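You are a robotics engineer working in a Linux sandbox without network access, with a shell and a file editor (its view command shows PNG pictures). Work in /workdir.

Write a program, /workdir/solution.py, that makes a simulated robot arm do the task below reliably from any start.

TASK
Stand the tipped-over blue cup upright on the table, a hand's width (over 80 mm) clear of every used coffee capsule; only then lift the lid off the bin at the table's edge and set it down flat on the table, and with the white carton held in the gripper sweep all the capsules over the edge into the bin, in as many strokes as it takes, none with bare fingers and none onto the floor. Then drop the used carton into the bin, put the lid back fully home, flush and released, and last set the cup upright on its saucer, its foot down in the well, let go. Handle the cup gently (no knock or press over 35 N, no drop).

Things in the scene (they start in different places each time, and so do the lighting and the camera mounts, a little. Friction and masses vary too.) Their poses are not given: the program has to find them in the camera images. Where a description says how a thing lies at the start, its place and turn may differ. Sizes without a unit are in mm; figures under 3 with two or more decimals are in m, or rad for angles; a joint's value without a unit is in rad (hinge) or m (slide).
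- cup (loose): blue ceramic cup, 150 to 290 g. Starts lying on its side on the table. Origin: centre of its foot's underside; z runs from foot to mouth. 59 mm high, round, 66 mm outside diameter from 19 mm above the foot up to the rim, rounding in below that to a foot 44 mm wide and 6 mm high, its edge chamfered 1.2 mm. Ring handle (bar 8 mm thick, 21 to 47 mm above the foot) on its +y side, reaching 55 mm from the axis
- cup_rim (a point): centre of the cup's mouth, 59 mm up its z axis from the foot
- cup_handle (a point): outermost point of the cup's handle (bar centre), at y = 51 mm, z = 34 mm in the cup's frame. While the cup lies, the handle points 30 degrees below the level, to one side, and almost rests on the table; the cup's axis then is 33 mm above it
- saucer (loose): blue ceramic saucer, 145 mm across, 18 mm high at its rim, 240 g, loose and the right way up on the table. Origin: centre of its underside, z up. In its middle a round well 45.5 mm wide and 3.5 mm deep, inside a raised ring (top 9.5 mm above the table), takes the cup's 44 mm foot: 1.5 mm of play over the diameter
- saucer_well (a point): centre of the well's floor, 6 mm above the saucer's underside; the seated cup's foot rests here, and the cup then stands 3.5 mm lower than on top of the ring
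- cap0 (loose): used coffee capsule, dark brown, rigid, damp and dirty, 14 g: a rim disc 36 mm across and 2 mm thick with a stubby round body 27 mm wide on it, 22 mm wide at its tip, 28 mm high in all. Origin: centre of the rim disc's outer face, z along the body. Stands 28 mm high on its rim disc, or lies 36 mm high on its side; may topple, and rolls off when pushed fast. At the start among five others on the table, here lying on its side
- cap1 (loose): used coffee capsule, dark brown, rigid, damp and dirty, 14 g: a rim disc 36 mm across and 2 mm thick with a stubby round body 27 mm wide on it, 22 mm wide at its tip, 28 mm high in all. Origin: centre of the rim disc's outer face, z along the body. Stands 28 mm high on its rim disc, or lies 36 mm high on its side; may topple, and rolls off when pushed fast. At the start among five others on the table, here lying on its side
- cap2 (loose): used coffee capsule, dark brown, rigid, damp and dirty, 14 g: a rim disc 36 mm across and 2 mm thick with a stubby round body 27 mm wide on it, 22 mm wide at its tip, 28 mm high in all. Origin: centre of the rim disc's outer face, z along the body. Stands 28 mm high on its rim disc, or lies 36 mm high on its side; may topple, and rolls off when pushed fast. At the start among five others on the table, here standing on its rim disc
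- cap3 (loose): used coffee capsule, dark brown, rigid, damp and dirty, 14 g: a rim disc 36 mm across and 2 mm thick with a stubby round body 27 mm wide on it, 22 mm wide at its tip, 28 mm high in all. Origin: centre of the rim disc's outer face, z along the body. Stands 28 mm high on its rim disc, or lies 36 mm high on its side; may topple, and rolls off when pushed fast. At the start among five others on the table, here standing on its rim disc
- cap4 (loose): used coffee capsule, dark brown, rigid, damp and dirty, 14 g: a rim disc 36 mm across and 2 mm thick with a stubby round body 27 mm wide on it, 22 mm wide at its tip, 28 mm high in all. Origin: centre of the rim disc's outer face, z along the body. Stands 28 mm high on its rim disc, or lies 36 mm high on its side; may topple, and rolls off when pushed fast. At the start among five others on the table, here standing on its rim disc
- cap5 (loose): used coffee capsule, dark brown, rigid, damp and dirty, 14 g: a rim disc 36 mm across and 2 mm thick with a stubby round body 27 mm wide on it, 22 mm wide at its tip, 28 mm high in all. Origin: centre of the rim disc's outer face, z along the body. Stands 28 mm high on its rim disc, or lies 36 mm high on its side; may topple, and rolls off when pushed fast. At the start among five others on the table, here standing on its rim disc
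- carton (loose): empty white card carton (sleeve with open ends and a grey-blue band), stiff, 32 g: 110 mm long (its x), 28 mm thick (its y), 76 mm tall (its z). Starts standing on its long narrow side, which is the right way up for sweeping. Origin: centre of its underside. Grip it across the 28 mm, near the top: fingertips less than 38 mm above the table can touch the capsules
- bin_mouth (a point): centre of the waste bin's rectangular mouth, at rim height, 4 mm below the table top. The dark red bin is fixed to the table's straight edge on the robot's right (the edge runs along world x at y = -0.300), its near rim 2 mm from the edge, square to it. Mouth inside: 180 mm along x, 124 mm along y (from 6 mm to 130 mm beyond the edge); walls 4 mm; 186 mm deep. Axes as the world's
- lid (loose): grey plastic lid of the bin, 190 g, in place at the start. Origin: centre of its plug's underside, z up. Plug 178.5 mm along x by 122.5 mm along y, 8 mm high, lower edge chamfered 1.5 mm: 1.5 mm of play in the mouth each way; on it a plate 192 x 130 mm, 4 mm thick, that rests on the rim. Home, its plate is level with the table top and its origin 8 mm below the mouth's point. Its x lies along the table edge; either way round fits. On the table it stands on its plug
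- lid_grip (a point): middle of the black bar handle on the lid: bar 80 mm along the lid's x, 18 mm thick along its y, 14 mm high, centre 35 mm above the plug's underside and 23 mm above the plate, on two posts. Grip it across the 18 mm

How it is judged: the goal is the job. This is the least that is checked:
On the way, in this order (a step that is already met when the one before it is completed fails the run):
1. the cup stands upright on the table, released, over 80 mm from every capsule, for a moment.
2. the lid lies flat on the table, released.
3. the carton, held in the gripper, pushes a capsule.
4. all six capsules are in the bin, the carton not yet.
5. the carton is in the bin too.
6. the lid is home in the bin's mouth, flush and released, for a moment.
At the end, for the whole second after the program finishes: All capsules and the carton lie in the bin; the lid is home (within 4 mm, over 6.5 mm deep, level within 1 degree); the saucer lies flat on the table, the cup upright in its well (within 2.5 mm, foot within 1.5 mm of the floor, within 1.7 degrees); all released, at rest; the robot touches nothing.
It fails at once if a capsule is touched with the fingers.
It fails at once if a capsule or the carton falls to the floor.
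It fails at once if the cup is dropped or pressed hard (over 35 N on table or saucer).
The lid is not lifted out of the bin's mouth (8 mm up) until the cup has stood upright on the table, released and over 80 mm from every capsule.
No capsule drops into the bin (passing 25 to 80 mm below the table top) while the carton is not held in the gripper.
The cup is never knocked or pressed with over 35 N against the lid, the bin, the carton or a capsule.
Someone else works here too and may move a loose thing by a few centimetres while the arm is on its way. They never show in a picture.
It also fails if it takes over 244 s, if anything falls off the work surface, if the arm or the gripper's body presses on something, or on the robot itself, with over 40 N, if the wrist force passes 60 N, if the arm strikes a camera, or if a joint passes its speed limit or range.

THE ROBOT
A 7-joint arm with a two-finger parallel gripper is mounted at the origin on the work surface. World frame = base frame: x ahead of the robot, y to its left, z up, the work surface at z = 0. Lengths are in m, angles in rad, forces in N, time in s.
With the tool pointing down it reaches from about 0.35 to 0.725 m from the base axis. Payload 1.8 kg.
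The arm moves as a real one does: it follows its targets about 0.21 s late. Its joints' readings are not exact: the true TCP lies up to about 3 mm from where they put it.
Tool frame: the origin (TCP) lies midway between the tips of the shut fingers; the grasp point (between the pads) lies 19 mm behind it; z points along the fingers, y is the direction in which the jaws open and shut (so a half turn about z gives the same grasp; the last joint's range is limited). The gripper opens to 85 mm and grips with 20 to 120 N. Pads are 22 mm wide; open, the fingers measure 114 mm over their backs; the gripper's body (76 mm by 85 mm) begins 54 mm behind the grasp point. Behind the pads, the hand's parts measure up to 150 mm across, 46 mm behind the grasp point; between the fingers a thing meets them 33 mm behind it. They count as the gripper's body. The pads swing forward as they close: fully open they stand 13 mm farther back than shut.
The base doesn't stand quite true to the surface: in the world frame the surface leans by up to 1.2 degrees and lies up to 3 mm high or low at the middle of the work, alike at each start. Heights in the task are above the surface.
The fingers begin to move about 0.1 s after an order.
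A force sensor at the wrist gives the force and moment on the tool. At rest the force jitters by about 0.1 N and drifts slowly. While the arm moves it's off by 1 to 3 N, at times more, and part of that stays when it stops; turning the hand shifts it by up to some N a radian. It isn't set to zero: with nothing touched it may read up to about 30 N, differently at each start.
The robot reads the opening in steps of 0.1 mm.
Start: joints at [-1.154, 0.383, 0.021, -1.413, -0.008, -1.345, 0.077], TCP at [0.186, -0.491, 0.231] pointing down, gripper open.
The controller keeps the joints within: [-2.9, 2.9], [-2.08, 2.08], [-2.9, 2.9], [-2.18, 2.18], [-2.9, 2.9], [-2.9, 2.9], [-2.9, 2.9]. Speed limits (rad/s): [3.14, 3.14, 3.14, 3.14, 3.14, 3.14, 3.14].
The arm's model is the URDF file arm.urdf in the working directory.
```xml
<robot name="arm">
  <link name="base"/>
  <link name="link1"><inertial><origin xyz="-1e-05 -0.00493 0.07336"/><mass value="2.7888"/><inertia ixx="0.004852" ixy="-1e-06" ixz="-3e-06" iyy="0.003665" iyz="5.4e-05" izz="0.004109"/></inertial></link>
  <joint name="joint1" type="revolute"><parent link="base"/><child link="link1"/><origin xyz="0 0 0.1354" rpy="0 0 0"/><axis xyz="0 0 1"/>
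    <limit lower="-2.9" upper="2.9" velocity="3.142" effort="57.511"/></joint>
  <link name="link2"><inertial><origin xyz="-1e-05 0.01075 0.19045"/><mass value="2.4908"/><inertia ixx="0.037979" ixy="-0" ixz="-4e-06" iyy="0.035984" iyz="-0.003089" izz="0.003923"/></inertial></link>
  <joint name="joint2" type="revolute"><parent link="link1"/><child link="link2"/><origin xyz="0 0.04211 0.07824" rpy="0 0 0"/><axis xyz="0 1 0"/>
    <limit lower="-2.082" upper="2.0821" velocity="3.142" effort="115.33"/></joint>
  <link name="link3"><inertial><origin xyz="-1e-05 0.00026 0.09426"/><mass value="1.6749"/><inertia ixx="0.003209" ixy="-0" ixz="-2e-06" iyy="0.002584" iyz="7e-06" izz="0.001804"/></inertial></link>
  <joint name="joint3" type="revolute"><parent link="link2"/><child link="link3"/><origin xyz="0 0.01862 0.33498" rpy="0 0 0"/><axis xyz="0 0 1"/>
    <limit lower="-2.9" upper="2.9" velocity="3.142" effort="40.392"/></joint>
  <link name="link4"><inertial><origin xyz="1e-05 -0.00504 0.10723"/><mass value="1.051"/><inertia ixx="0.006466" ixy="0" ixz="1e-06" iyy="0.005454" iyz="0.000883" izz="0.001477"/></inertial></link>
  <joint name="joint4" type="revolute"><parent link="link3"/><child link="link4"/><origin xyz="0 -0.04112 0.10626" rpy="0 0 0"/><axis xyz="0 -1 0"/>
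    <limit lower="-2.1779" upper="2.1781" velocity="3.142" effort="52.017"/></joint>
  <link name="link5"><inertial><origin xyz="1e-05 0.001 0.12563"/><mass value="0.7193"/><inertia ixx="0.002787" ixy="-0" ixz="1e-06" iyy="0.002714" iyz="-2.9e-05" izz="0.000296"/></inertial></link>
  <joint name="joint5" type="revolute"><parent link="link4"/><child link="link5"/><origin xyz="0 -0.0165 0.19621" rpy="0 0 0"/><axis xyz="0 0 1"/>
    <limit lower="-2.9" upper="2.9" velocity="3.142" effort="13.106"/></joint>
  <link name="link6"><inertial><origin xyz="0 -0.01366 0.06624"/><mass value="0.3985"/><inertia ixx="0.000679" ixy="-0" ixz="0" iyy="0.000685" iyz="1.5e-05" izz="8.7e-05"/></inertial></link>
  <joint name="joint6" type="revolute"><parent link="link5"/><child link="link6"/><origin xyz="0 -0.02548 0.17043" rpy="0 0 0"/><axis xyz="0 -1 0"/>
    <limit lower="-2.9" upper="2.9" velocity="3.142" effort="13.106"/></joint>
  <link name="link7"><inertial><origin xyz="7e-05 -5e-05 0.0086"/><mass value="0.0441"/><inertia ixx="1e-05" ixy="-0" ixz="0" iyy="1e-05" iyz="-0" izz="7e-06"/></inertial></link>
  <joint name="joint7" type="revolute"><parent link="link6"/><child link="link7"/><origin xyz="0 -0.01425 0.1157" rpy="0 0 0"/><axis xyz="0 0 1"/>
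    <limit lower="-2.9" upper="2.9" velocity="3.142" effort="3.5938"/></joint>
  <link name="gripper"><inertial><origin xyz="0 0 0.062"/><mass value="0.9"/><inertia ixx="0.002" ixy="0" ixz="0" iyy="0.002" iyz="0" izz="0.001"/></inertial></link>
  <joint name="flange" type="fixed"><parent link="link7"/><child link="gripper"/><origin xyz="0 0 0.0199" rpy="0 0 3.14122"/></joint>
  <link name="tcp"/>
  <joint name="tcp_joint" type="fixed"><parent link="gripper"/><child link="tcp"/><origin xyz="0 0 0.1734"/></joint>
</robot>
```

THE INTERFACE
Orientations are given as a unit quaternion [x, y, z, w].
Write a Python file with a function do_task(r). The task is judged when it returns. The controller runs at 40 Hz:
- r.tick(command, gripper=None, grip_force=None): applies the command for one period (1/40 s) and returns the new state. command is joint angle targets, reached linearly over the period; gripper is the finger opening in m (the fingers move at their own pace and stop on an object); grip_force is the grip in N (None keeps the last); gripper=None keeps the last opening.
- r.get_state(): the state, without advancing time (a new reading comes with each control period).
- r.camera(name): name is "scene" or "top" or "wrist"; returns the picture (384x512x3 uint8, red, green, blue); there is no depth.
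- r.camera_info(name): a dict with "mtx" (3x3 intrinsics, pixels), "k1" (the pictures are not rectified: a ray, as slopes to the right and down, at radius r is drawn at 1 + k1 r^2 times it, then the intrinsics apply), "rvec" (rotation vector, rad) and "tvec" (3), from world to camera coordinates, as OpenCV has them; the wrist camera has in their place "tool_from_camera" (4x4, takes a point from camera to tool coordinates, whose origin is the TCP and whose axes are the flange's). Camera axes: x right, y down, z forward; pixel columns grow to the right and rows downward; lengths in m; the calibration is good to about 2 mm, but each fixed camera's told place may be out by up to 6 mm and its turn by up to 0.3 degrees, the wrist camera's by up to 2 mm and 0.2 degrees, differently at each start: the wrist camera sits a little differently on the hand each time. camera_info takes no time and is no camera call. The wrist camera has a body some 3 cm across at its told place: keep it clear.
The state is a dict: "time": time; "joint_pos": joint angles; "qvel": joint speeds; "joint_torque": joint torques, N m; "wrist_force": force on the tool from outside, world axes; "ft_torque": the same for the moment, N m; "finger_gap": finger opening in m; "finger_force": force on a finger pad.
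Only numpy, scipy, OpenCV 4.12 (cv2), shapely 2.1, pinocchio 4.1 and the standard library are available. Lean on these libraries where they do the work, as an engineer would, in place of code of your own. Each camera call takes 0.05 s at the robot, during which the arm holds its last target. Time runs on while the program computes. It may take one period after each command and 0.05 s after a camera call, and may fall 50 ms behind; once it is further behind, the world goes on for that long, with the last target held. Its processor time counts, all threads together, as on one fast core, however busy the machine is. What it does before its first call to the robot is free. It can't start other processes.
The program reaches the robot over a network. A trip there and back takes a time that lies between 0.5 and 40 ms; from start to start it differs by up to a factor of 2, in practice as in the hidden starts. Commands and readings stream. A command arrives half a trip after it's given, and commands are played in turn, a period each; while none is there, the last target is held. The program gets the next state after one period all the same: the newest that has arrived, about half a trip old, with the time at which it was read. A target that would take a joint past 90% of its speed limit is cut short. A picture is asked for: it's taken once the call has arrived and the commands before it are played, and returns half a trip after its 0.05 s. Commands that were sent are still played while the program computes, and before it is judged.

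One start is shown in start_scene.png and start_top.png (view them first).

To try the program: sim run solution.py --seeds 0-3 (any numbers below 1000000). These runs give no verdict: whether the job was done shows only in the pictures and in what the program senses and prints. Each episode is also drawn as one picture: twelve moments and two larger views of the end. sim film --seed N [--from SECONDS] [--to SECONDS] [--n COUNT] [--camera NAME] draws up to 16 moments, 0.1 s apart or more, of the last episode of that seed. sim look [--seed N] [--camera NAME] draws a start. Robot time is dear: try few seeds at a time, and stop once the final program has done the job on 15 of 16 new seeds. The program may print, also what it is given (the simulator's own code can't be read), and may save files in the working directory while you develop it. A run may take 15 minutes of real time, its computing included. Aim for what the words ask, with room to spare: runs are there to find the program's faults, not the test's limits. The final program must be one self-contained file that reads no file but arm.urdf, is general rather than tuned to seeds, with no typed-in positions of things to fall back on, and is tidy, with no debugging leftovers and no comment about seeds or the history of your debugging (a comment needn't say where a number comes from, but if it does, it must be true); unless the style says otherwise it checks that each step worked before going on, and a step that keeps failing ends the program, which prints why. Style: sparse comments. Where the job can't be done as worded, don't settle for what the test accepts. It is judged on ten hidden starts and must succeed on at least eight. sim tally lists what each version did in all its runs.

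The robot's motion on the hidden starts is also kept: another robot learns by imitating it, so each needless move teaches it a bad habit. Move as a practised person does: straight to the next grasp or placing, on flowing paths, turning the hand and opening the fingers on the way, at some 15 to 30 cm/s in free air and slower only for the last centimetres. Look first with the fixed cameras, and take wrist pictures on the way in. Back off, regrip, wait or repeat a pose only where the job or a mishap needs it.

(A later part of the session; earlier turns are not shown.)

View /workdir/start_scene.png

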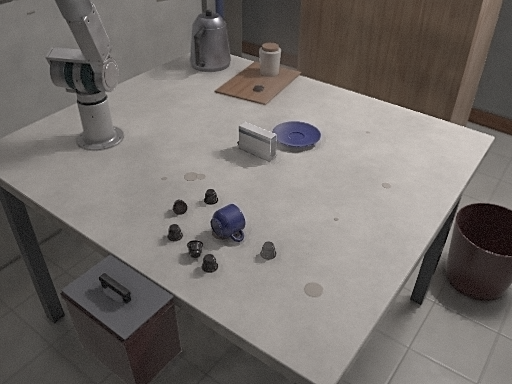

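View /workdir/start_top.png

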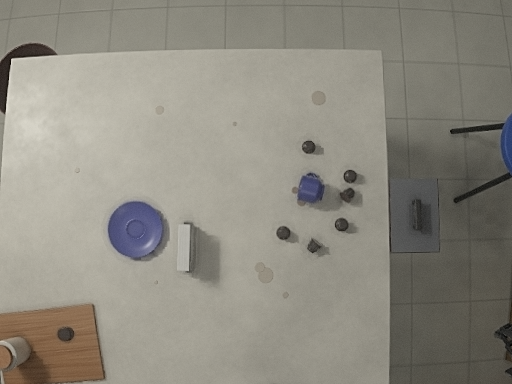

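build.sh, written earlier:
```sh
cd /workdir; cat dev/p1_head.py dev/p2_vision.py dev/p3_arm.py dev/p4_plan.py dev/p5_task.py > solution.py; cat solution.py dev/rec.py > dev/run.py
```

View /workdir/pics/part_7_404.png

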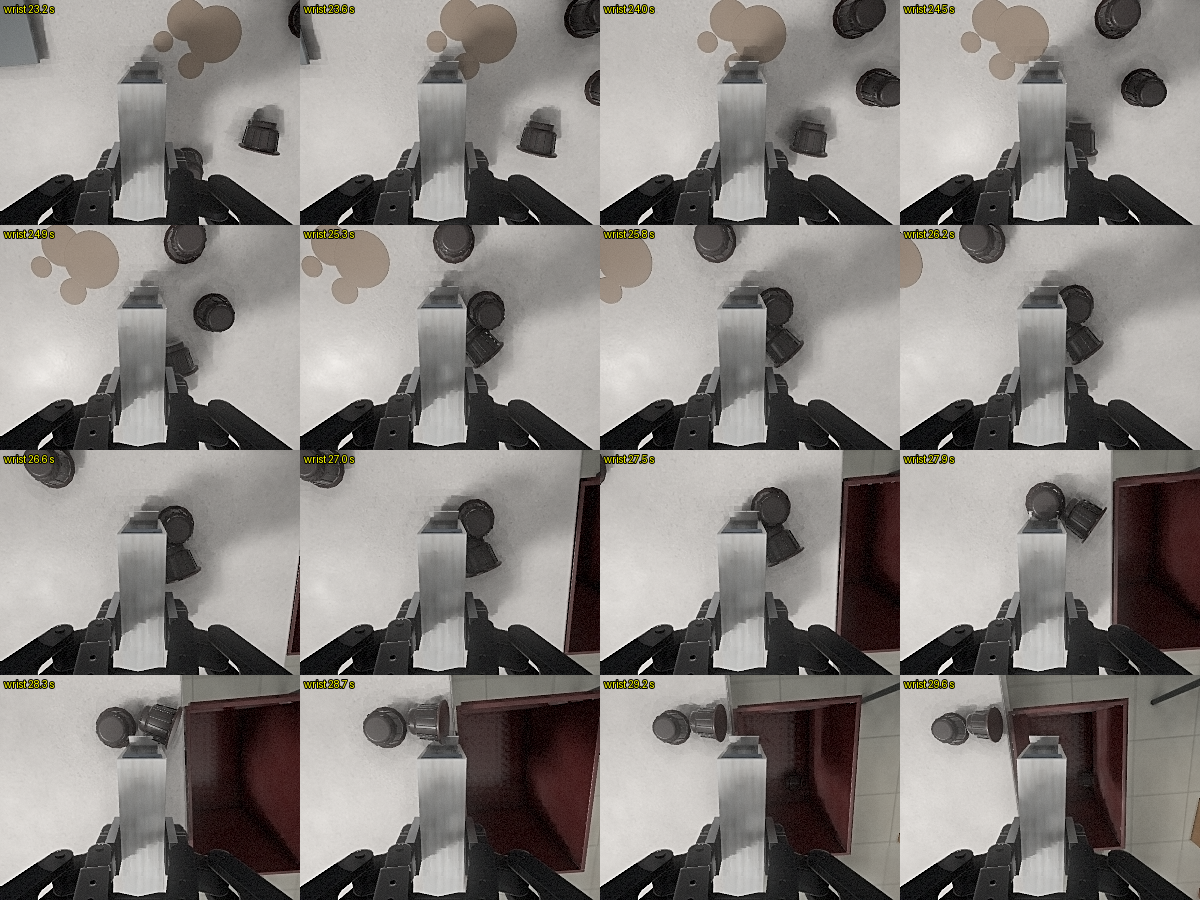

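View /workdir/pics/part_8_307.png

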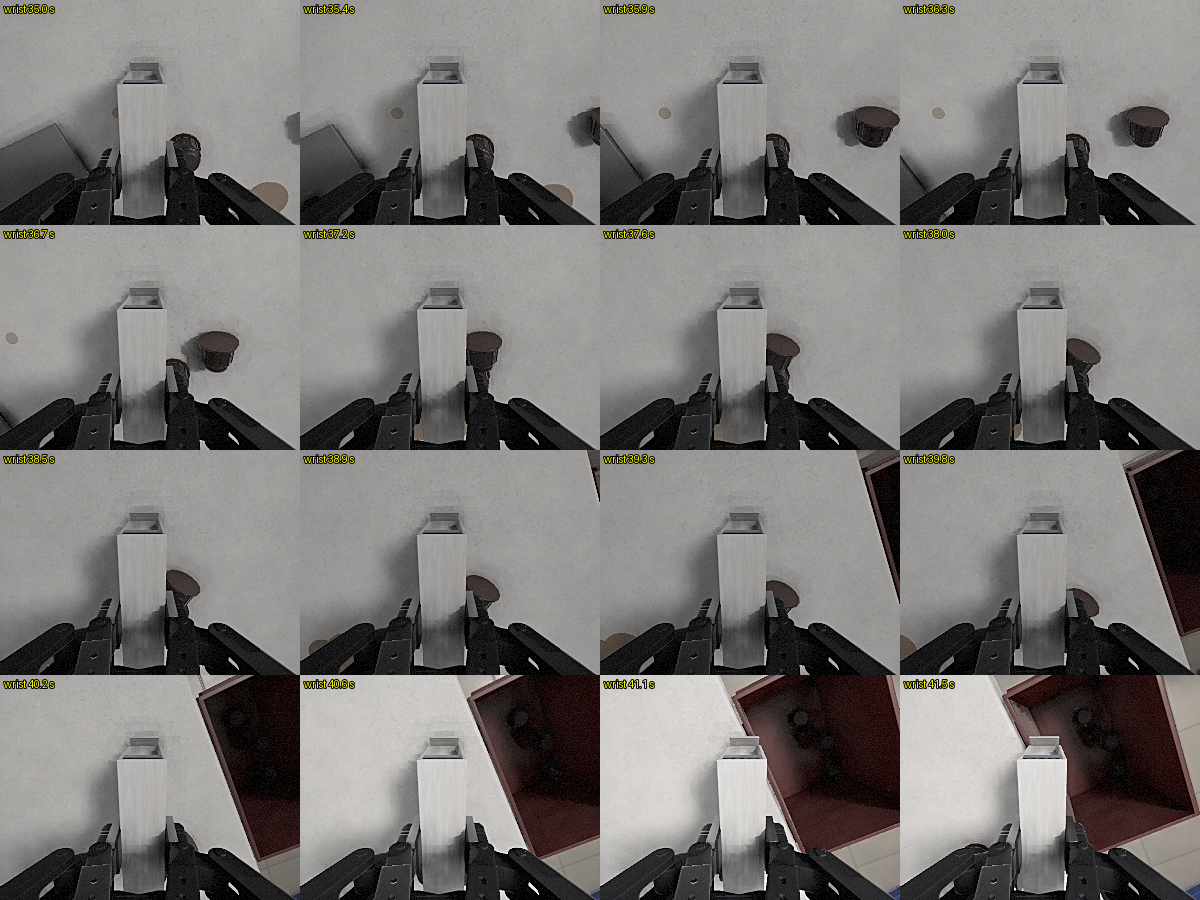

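```bash
cd /workdir; cp solution.py dev/v14.py; python3 - <<'E'
import sys;sys.path.insert(0,"dev");from ed import *
cut("dev/p4_plan.py",'def rate_gathering(','def plan_stroke(','''def rate_gathering(heading, lane, face, offsets, mouth_x):
    """The same for a stroke along the edge that brings strays in front of the bin."""
    sin, cos = np.sin(heading), np.cos(heading)
    row = np.array(spread_out(offsets))
    off_centre = np.abs([*offsets, *row]).max()
    along = (mouth_x - (lane + row.mean()) * cos) / sin
    room = np.min((lane + row) * sin) - along * cos - EDGE_Y
    if off_centre > 0.045 or along < face + 0.06 or room < 0.02:
        return None
    return -1.5 - 20 * off_centre - 20 * abs(room - 0.1), along - CAPSULE_R


''')
sub("dev/p4_plan.py",("failing that, one that gathers a stray.","failing that, one that gathers strays."))
E
sh dev/build.sh; cat > dev/fuzz.py <<'E'
import sys,collections
exec(open(sys.argv[1]).read());np.set_printoptions(precision=0,suppress=True)
rng=np.random.default_rng(0);st=collections.Counter();sh=0
for n in range(500):
    mx=rng.uniform(.46,.56);side=rng.choice([-1,1]);p=np.array([mx+side*rng.uniform(.055,.115),EDGE_Y+rng.uniform(.008,.09)]);P=[p]
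    for _ in range(rng.choice([0,0,1,1,2])):
        a=rng.uniform(0,np.pi);q=P[-1]+rng.uniform(.031,.05)*np.array([np.cos(a),np.sin(a)])
        if all(np.linalg.norm(q-x)>.03 for x in P):P.append(q)
    c=[Capsule(x,rng.random()<.5,0) for x in P];hs=[]
    try:
        while c:
            s=plan_stroke(c,mx,[]);hs.append(round(np.degrees(s.heading)));f=np.array([np.sin(s.heading),-np.cos(s.heading)]);t=np.array([-f[1],f[0]])
            row=spread_out([(c[i].place-s.end)@t for i in s.moved]);new=[c[i]._replace(place=s.end+o*t+f*.018) for i,o in zip(s.moved,row)]
            c=[x for i,x in enumerate(c) if i not in s.moved]+[x for x in new if x.place[1]>EDGE_Y]
            if len(hs)>7:raise Failure("loop")
        st[len(P),"ok",len(hs)]+=1
    except Failure as e:
        st[len(P),str(e)[:7]]+=1;sh+=1
        if len(sys.argv)>2 and sh<25:print(round(mx*1e3),[((x-[mx,EDGE_Y])*1e3).round().tolist() for x in P],hs,e)
print(sorted(st.items()))
E
python3 dev/fuzz.py dev/v14.py & python3 dev/fuzz.py solution.py v > /tmp/f.txt; wait; cat /tmp/f.txt
```

```text
[((1, 'no safe'), 4), ((1, 'ok', 1), 162), ((1, 'ok', 2), 37), ((2, 'no safe'), 43), ((2, 'ok', 1), 150), ((2, 'ok', 2), 8), ((2, 'ok', 3), 1), ((2, 'ok', 4), 2), ((3, 'no safe'), 26), ((3, 'ok', 1), 30), ((3, 'ok', 2), 28), ((3, 'ok', 3), 9)]
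554 [[107.0, 13.0]] [] no safe stroke reaches the remaining capsules
478 [[-103.0, 47.0], [-138.0, 71.0], [-161.0, 114.0]] [115, -5] no safe stroke reaches the remaining capsules
550 [[115.0, 11.0]] [] no safe stroke reaches the remaining capsules
529 [[101.0, 40.0], [144.0, 46.0], [176.0, 48.0]] [] no safe stroke reaches the remaining capsules
528 [[104.0, 23.0], [146.0, 49.0]] [] no safe stroke reaches the remaining capsules
556 [[100.0, 32.0], [123.0, 65.0], [144.0, 92.0]] [] no safe stroke reaches the remaining capsules
[((1, 'no safe'), 2), ((1, 'ok', 1), 162), ((1, 'ok', 2), 39), ((2, 'no safe'), 1), ((2, 'ok', 1), 138), ((2, 'ok', 2), 63), ((2, 'ok', 3), 2), ((3, 'no safe'), 3), ((3, 'ok', 1), 27), ((3, 'ok', 2), 48), ((3, 'ok', 3), 14), ((3, 'ok', 4), 1)]
```

```bash
cd /workdir; python3 - <<'E'
s=open("dev/dry.py").read()
s=s.replace('    err=""','''    err="";side=rng.choice([-1,1]);STRAY=[Capsule(np.array([j.home[0,3]+side*rng.uniform(.07,.095),EDGE_Y+rng.uniform(.008,.03)]),True,0)];STRAY.append(Capsule(STRAY[0].place+[0,.034],False,0))''')
s=s.replace("def uc(s,top,e):s.capsules=e","""def uc(s,top,e):
    s.capsules=e
    if not e and STRAY:s.capsules=list(STRAY);STRAY.clear()""")
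open("dev/dry3.py","w").write(s)
E
(OMP_NUM_THREADS=1 python3 dev/dry3.py solution.py 0 60 & OMP_NUM_THREADS=1 python3 dev/dry.py solution.py 0 90; wait); sim run dev/run.py --seeds 404 | cut -c1-150 | grep  "seed\|data\|Stop\|capsules\|stroke\|touch"; sim tally | tail -2
```

```text
57 min q4,q6 [0.57 0.68] max q3,v,q [0.25 0.62 2.63]
85 min q4,q6 [0.57 0.68] max q3,v,q [0.25 0.62 2.63]
seed 404: ran (80.83 s, 0.42 s of it while the program computed)
    data/run_342.661.pkl
       0.0 v1 s find_capsules 700,48/3 600,-82/5 470,26/5 540,-106/5 504,-46L/5 658,-72L/7 (20ms) 
       9.0 v3 w touch_down 0.08 (184ms) dF=[-0.1  1.1  5.3]
      13.8 v7 t find_capsules 701,46/3 601,-86/5 505,-48L/5 471,22/5 541,-110/5 659,-74L/7 (20ms) 
      18.3 v7 t touch_down 0.77 (213ms) dF=[-0.1  0.   4.1]
      21.1 v10 t find_capsules 699,46/5 541,-108/5 601,-84/5 471,22/6 505,-48L/7 659,-74L/7 607,20L/43 (28ms) 
      21.5 v10 t plan_stroke h=-5 [515.8  50.2] [ 483.7 -317. ] [3, 4, 1] (28ms) 
      29.2 v11 t find_capsules 699,46/3 559,-242/4 561,-284L/5 601,-86/5 659,-74L/6 (36ms) 
      29.2 v11 t plan_stroke h=-25 [582.1 -41.8] [ 459.4 -304.8] [3, 1] (92ms) 
      34.8 v12 t find_capsules 563,-258L/3 699,46/3 561,-286L/5 659,-74L/6 (32ms) 
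      34.8 v12 t plan_stroke h=-40 [648.7 -23.5] [ 420.4 -295.6] [3] (60ms) 
      43.3 v13 t find_capsules 563,-258L/3 699,46/3 561,-286L/5 (32ms) 
      43.3 v13 t plan_stroke h=-115 [ 594.9 -289.4] [ 494.7 -242.6] [0, 2] (32ms) 
      48.0 v14 t find_capsules 699,46/3 487,-228L/5 499,-202/6 (20ms) 
      48.0 v14 t plan_stroke h=0 [ 481.2 -170. ] [ 481.2 -312. ] [1, 2] (28ms) 
      52.3 v15 t find_capsules 699,46/3 (20ms) 
      52.3 v15 t plan_stroke h=-30 [715.2  73.7] [ 488.2 -319.5] [0] (8ms) 
      60.0 v16 t find_capsules [] (16ms) 
      70.2 v20 w touch_down -0.31 (115ms) dF=[-0.7  1.5  8.7]
      78.4 v26 w touch_down 0.03 (76ms) dF=[-0.1  0.3  4.3]
seed 404 drawn, picture: /workdir/pics/film_88_404.png
version 15, dev/run.py: 1 runs, on seeds 404; peak wrist force 13 N, highest fall 131 mm
The program as it stands hasn't run.
```

```bash
cd /workdir; python3 - <<'E'
import sys;sys.path.insert(0,"dev");from ed import *
sub("dev/p4_plan.py",('''                options.append((rating[0] - 10 * max(stretch - 0.02, 0), rating[1], heading, lane, face, moved))
''','''                worth = rating[0] - 10 * max(stretch - 0.02, 0) + 6 * len(at_edge.intersection(moved))
                options.append((worth, rating[1], heading, lane, face, moved))
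'''),('''    """The stroke that delivers most capsules safely; failing that, one that gathers strays."""
    options = []
''','''    """The stroke that delivers most capsules safely, or else gathers strays. Any at the very edge come first."""
    options, at_edge = [], {i for i, c in enumerate(capsules) if c.place[1] < EDGE_Y + 0.06}
'''))
E
sh dev/build.sh; awk 'length>120' solution.py; python3 dev/fuzz.py solution.py > /tmp/f.txt & OMP_NUM_THREADS=1 python3 dev/dry3.py solution.py 0 40 & OMP_NUM_THREADS=1 python3 dev/dry.py solution.py 0 60 & python3 - <<'E'
exec(open("solution.py").read())
def C(s):return [Capsule(np.array([float(v) for v in x.strip("L").split(",")])/1e3,x.endswith("L"),0) for x in s.split()]
for s,m in(("699,46 559,-242 561,-284L 601,-86 659,-74L",.484),("699,46 487,-228L 499,-202 601,-86 659,-74L",.484),("607,-280L",.5485),("607,-280L 600,-100 560,-120 520,-90",.5485)):print(plan_stroke(C(s),m,[]))
E
wait; cat /tmp/f.txt; sed -n '/^def rate_stroke/,/^# -----/p' solution.py
```

```text
Stroke(heading=-0.9599310885968813, start=array([ 0.60264094, -0.24853542]), end=array([ 0.45864733, -0.34936082]), moved=[1, 2])
Stroke(heading=0.08726646259971647, start=array([ 0.47606758, -0.17188409]), end=array([ 0.48867773, -0.31601877]), moved=[1, 2])
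Stroke(heading=-0.8726646259971648, start=array([ 0.63151342, -0.2594308 ]), end=array([ 0.55516984, -0.32349067]), moved=[0])
Stroke(heading=-0.8726646259971648, start=array([ 0.63313905, -0.26136815]), end=array([ 0.55679547, -0.32542802]), moved=[0])
39 min q4,q6 [0.57 0.68] max q3,v,q [0.25 0.62 2.63]
57 min q4,q6 [0.57 0.68] max q3,v,q [0.25 0.62 2.63]
[((1, 'no safe'), 2), ((1, 'ok', 1), 162), ((1, 'ok', 2), 39), ((2, 'no safe'), 1), ((2, 'ok', 1), 145), ((2, 'ok', 2), 58), ((3, 'no safe'), 3), ((3, 'ok', 1), 29), ((3, 'ok', 2), 53), ((3, 'ok', 3), 7), ((3, 'ok', 4), 1)]
def rate_stroke(heading, lane, offsets, lying, mouth_x):
    """The worth of pushing capsules over the edge along a lane, and where the face has to stop. None if unsafe.

    A lying capsule rolls along the face as it is pushed, so it needs the middle of both carton and mouth.
    """
    sin, cos = float(np.sin(heading)), float(np.cos(heading))
    row = spread_out(offsets)
    stop = (max((lane + s) * sin for s in (row[0] - 0.015, row[-1] + 0.015)) - EDGE_Y + 0.012) / cos
    worth = -0.3 * heading ** 2
    for first, s, rolls in zip(offsets, row, lying):
        aim = (lane + s - sin * (EDGE_Y - 0.005)) / cos - mouth_x
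        if abs(aim) > MOUTH_L / 2 - 0.032:
            return None
        off_centre = max(abs(first), abs(s))
        if rolls:
            overshoot = abs(aim) + 0.055 / cos - MOUTH_L / 2
            worth += 1 - 0.7 * (off_centre / 0.022) ** 2 - 0.4 * (aim / 0.025) ** 2 - 40 * max(overshoot, 0)
        else:
            worth += (1 if off_centre < 0.041 else -1.5) - 0.2 * (s / 0.04) ** 2 - 0.2 * (aim / 0.058) ** 2
    return (worth, stop) if min(map(abs, row)) < 0.041 else None


def rate_gathering(heading, lane, face, offsets, mouth_x):
    """The same for a stroke along the edge that brings strays in front of the bin."""
    sin, cos = np.sin(heading), np.cos(heading)
    row = np.array(spread_out(offsets))
    off_centre = np.abs([*offsets, *row]).max()
    along = (mouth_x - (lane + row.mean()) * cos) / sin
    room = np.min((lane + row) * sin) - along * cos - EDGE_Y
    if off_centre > 0.045 or along < face + 0.06 or room < 0.02:
        return None
    return -1.5 - 20 * off_centre - 20 * abs(room - 0.1), along - CAPSULE_R


def plan_stroke(capsules, mouth_x, obstacles):
    """The stroke that delivers most capsules safely, or else gathers strays. Any at the very edge come first."""
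    options, at_edge = [], {i for i, c in enumerate(capsules) if c.place[1] < EDGE_Y + 0.06}
    for heading in np.radians([*range(-55, 56, 5), -115, -100, -85, -70, 70, 85, 100, 115]).tolist():
        for lane, face, moved, offsets in lanes(capsules, heading):
            if abs(heading) < STEEPEST:
                rating = rate_stroke(heading, lane, offsets, [capsules[i].lying for i in moved], mouth_x)
            else:
                rating = rate_gathering(heading, lane, face, offsets, mouth_x)
            stretch = np.hypot(lane, face - CARTON_W / 2) - REACH[1]
            if rating and stretch < 0.043:
                worth = rating[0] - 10 * max(stretch - 0.02, 0) + 6 * len(at_edge.intersection(moved))
                options.append((worth, rating[1], heading, lane, face, moved))
    for _, stop, heading, lane, face, moved in sorted(options, key=lambda o: -o[0]):
        frame = turn(z=heading)
        start, end = apply(frame, np.array([(lane, -face, 0), (lane, -stop, 0)]))[:, :2]
        swept = footprint(frame, box(lane + np.array([-0.063, 0.063]), (CARTON_W - face, -stop), (0,)))
        if (min(np.linalg.norm(start), np.linalg.norm(end)) > REACH[0] - 0.01
                and all(swept.distance(o.shape) > 0.012 for o in obstacles)):
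            return Stroke(heading, start, end, moved)
    raise Failure("no safe stroke reaches the remaining capsules")


# ---------------------------------------------------------------- the job
```

```bash
cd /workdir; md5sum solution.py; sim run solution.py --seeds 404,500-502 | grep -v drawn; sim tally | tail -1; python3 dev/ends.py 404 500 501 502
```

View /workdir/dev/z.png

```text
0ef8250f7dacef4fab2c1a1196331ba7  solution.py
seed 404: ran (75.77 s, 0.25 s of it while the program computed)
  peaks (forces smoothed over 0.04 s; joint_speed as a share of its limit): {'wrist_N': 11.54, 'joint_speed': 0.54}; upsets: ['carton was moved 27 mm at 6.0 s']
seed 500: ran (64.17 s, 0.28 s of it while the program computed)
  peaks (forces smoothed over 0.04 s; joint_speed as a share of its limit): {'wrist_N': 11.98, 'joint_speed': 0.44}; upsets: ['carton was moved 22 mm at 19.5 s']
seed 501: ran (71.95 s, 0.36 s of it while the program computed)
  peaks (forces smoothed over 0.04 s; joint_speed as a share of its limit): {'wrist_N': 11.77, 'joint_speed': 0.57}
seed 502: ran (60.44 s, 0.21 s of it while the program computed)
  peaks (forces smoothed over 0.04 s; joint_speed as a share of its limit): {'wrist_N': 12.38, 'joint_speed': 0.44}; upsets: ['carton was moved 20 mm at 2.7 s']
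4 run
version 16, solution.py as it stands: 4 runs, on seeds 404,500-502; peak wrist force 12 N, highest fall 146 mm
```

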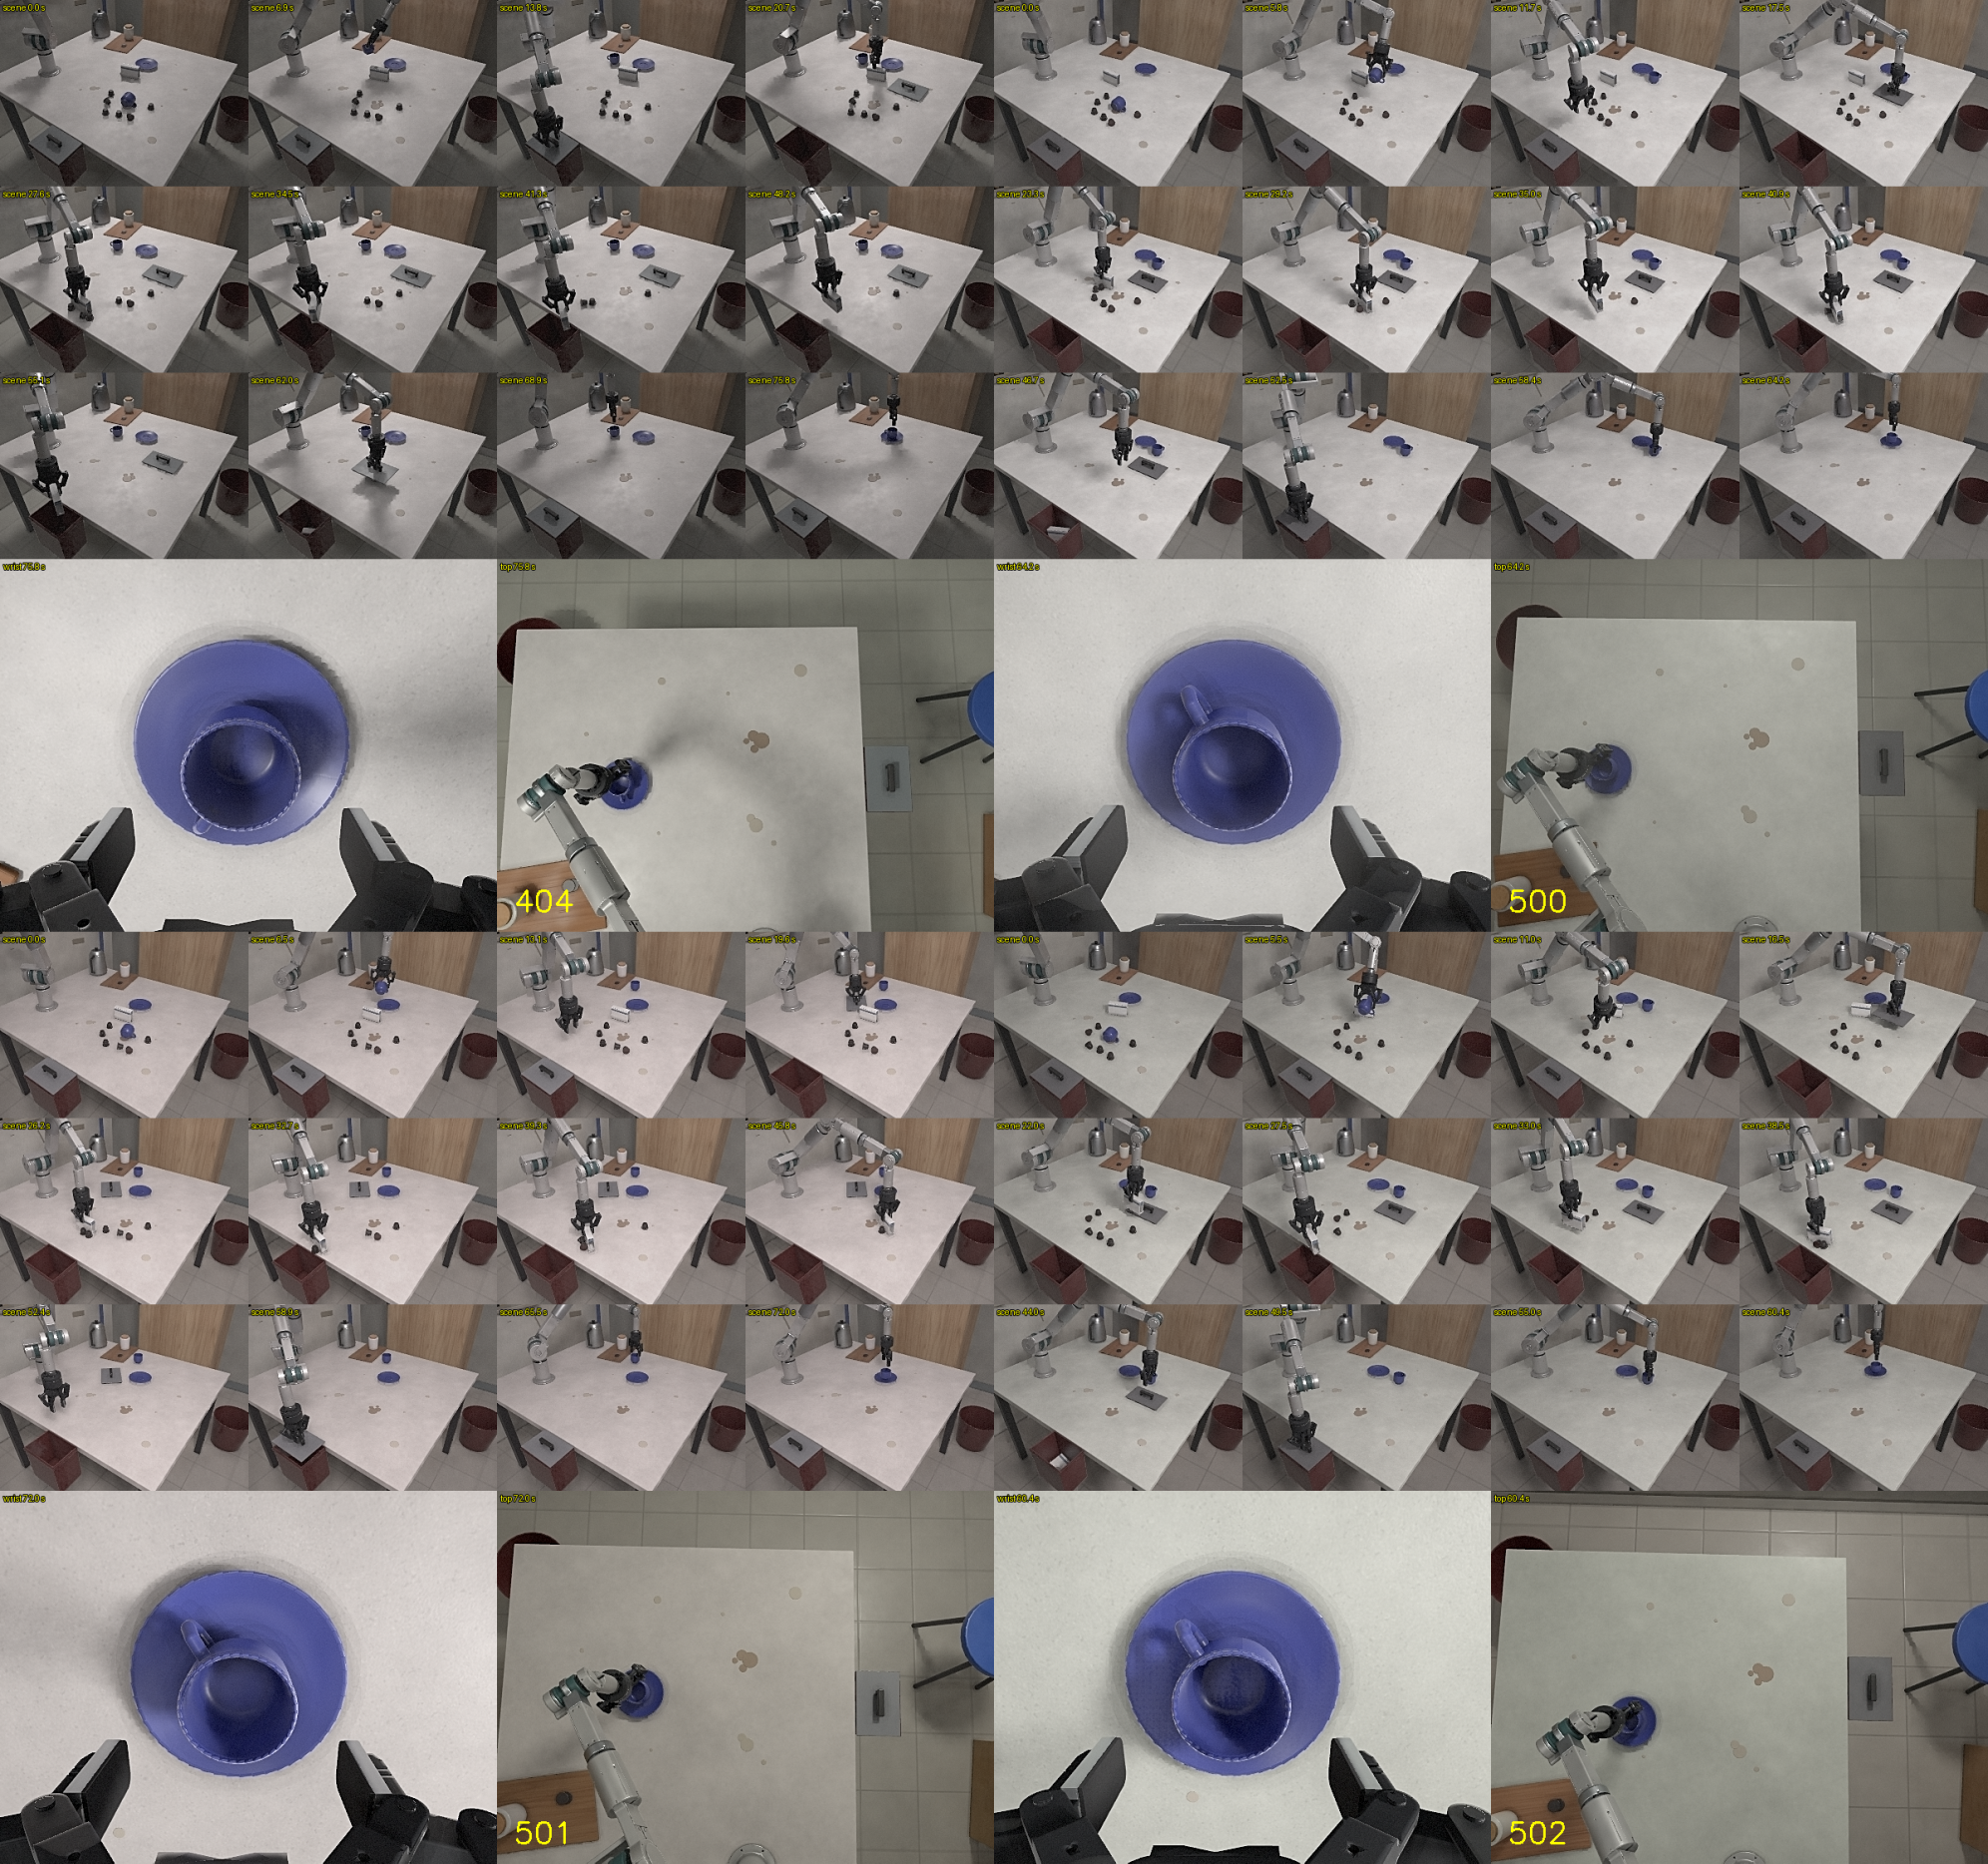

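```bash
cd /workdir; sim run solution.py --seeds 503-506 | grep -v drawn; sim tally | tail -1; python3 dev/ends.py 503 504 505 506
```

View /workdir/dev/z.png

```text
seed 503: ran (63.73 s, 0.15 s of it while the program computed)
  peaks (forces smoothed over 0.04 s; joint_speed as a share of its limit): {'wrist_N': 10.83, 'joint_speed': 0.5}
seed 504: ran (55.93 s, 0.24 s of it while the program computed)
  peaks (forces smoothed over 0.04 s; joint_speed as a share of its limit): {'wrist_N': 12.09, 'joint_speed': 0.46}
seed 505: ran (70.43 s, 0.25 s of it while the program computed)
  peaks (forces smoothed over 0.04 s; joint_speed as a share of its limit): {'wrist_N': 12.02, 'joint_speed': 0.4}
seed 506: ran (62.03 s, 0.25 s of it while the program computed)
  peaks (forces smoothed over 0.04 s; joint_speed as a share of its limit): {'wrist_N': 10.83, 'joint_speed': 0.49}; upsets: ['carton was moved 34 mm at 2.7 s']
4 run
version 16, solution.py as it stands: 8 runs, on seeds 404,500-506; peak wrist force 12 N, highest fall 165 mm
```

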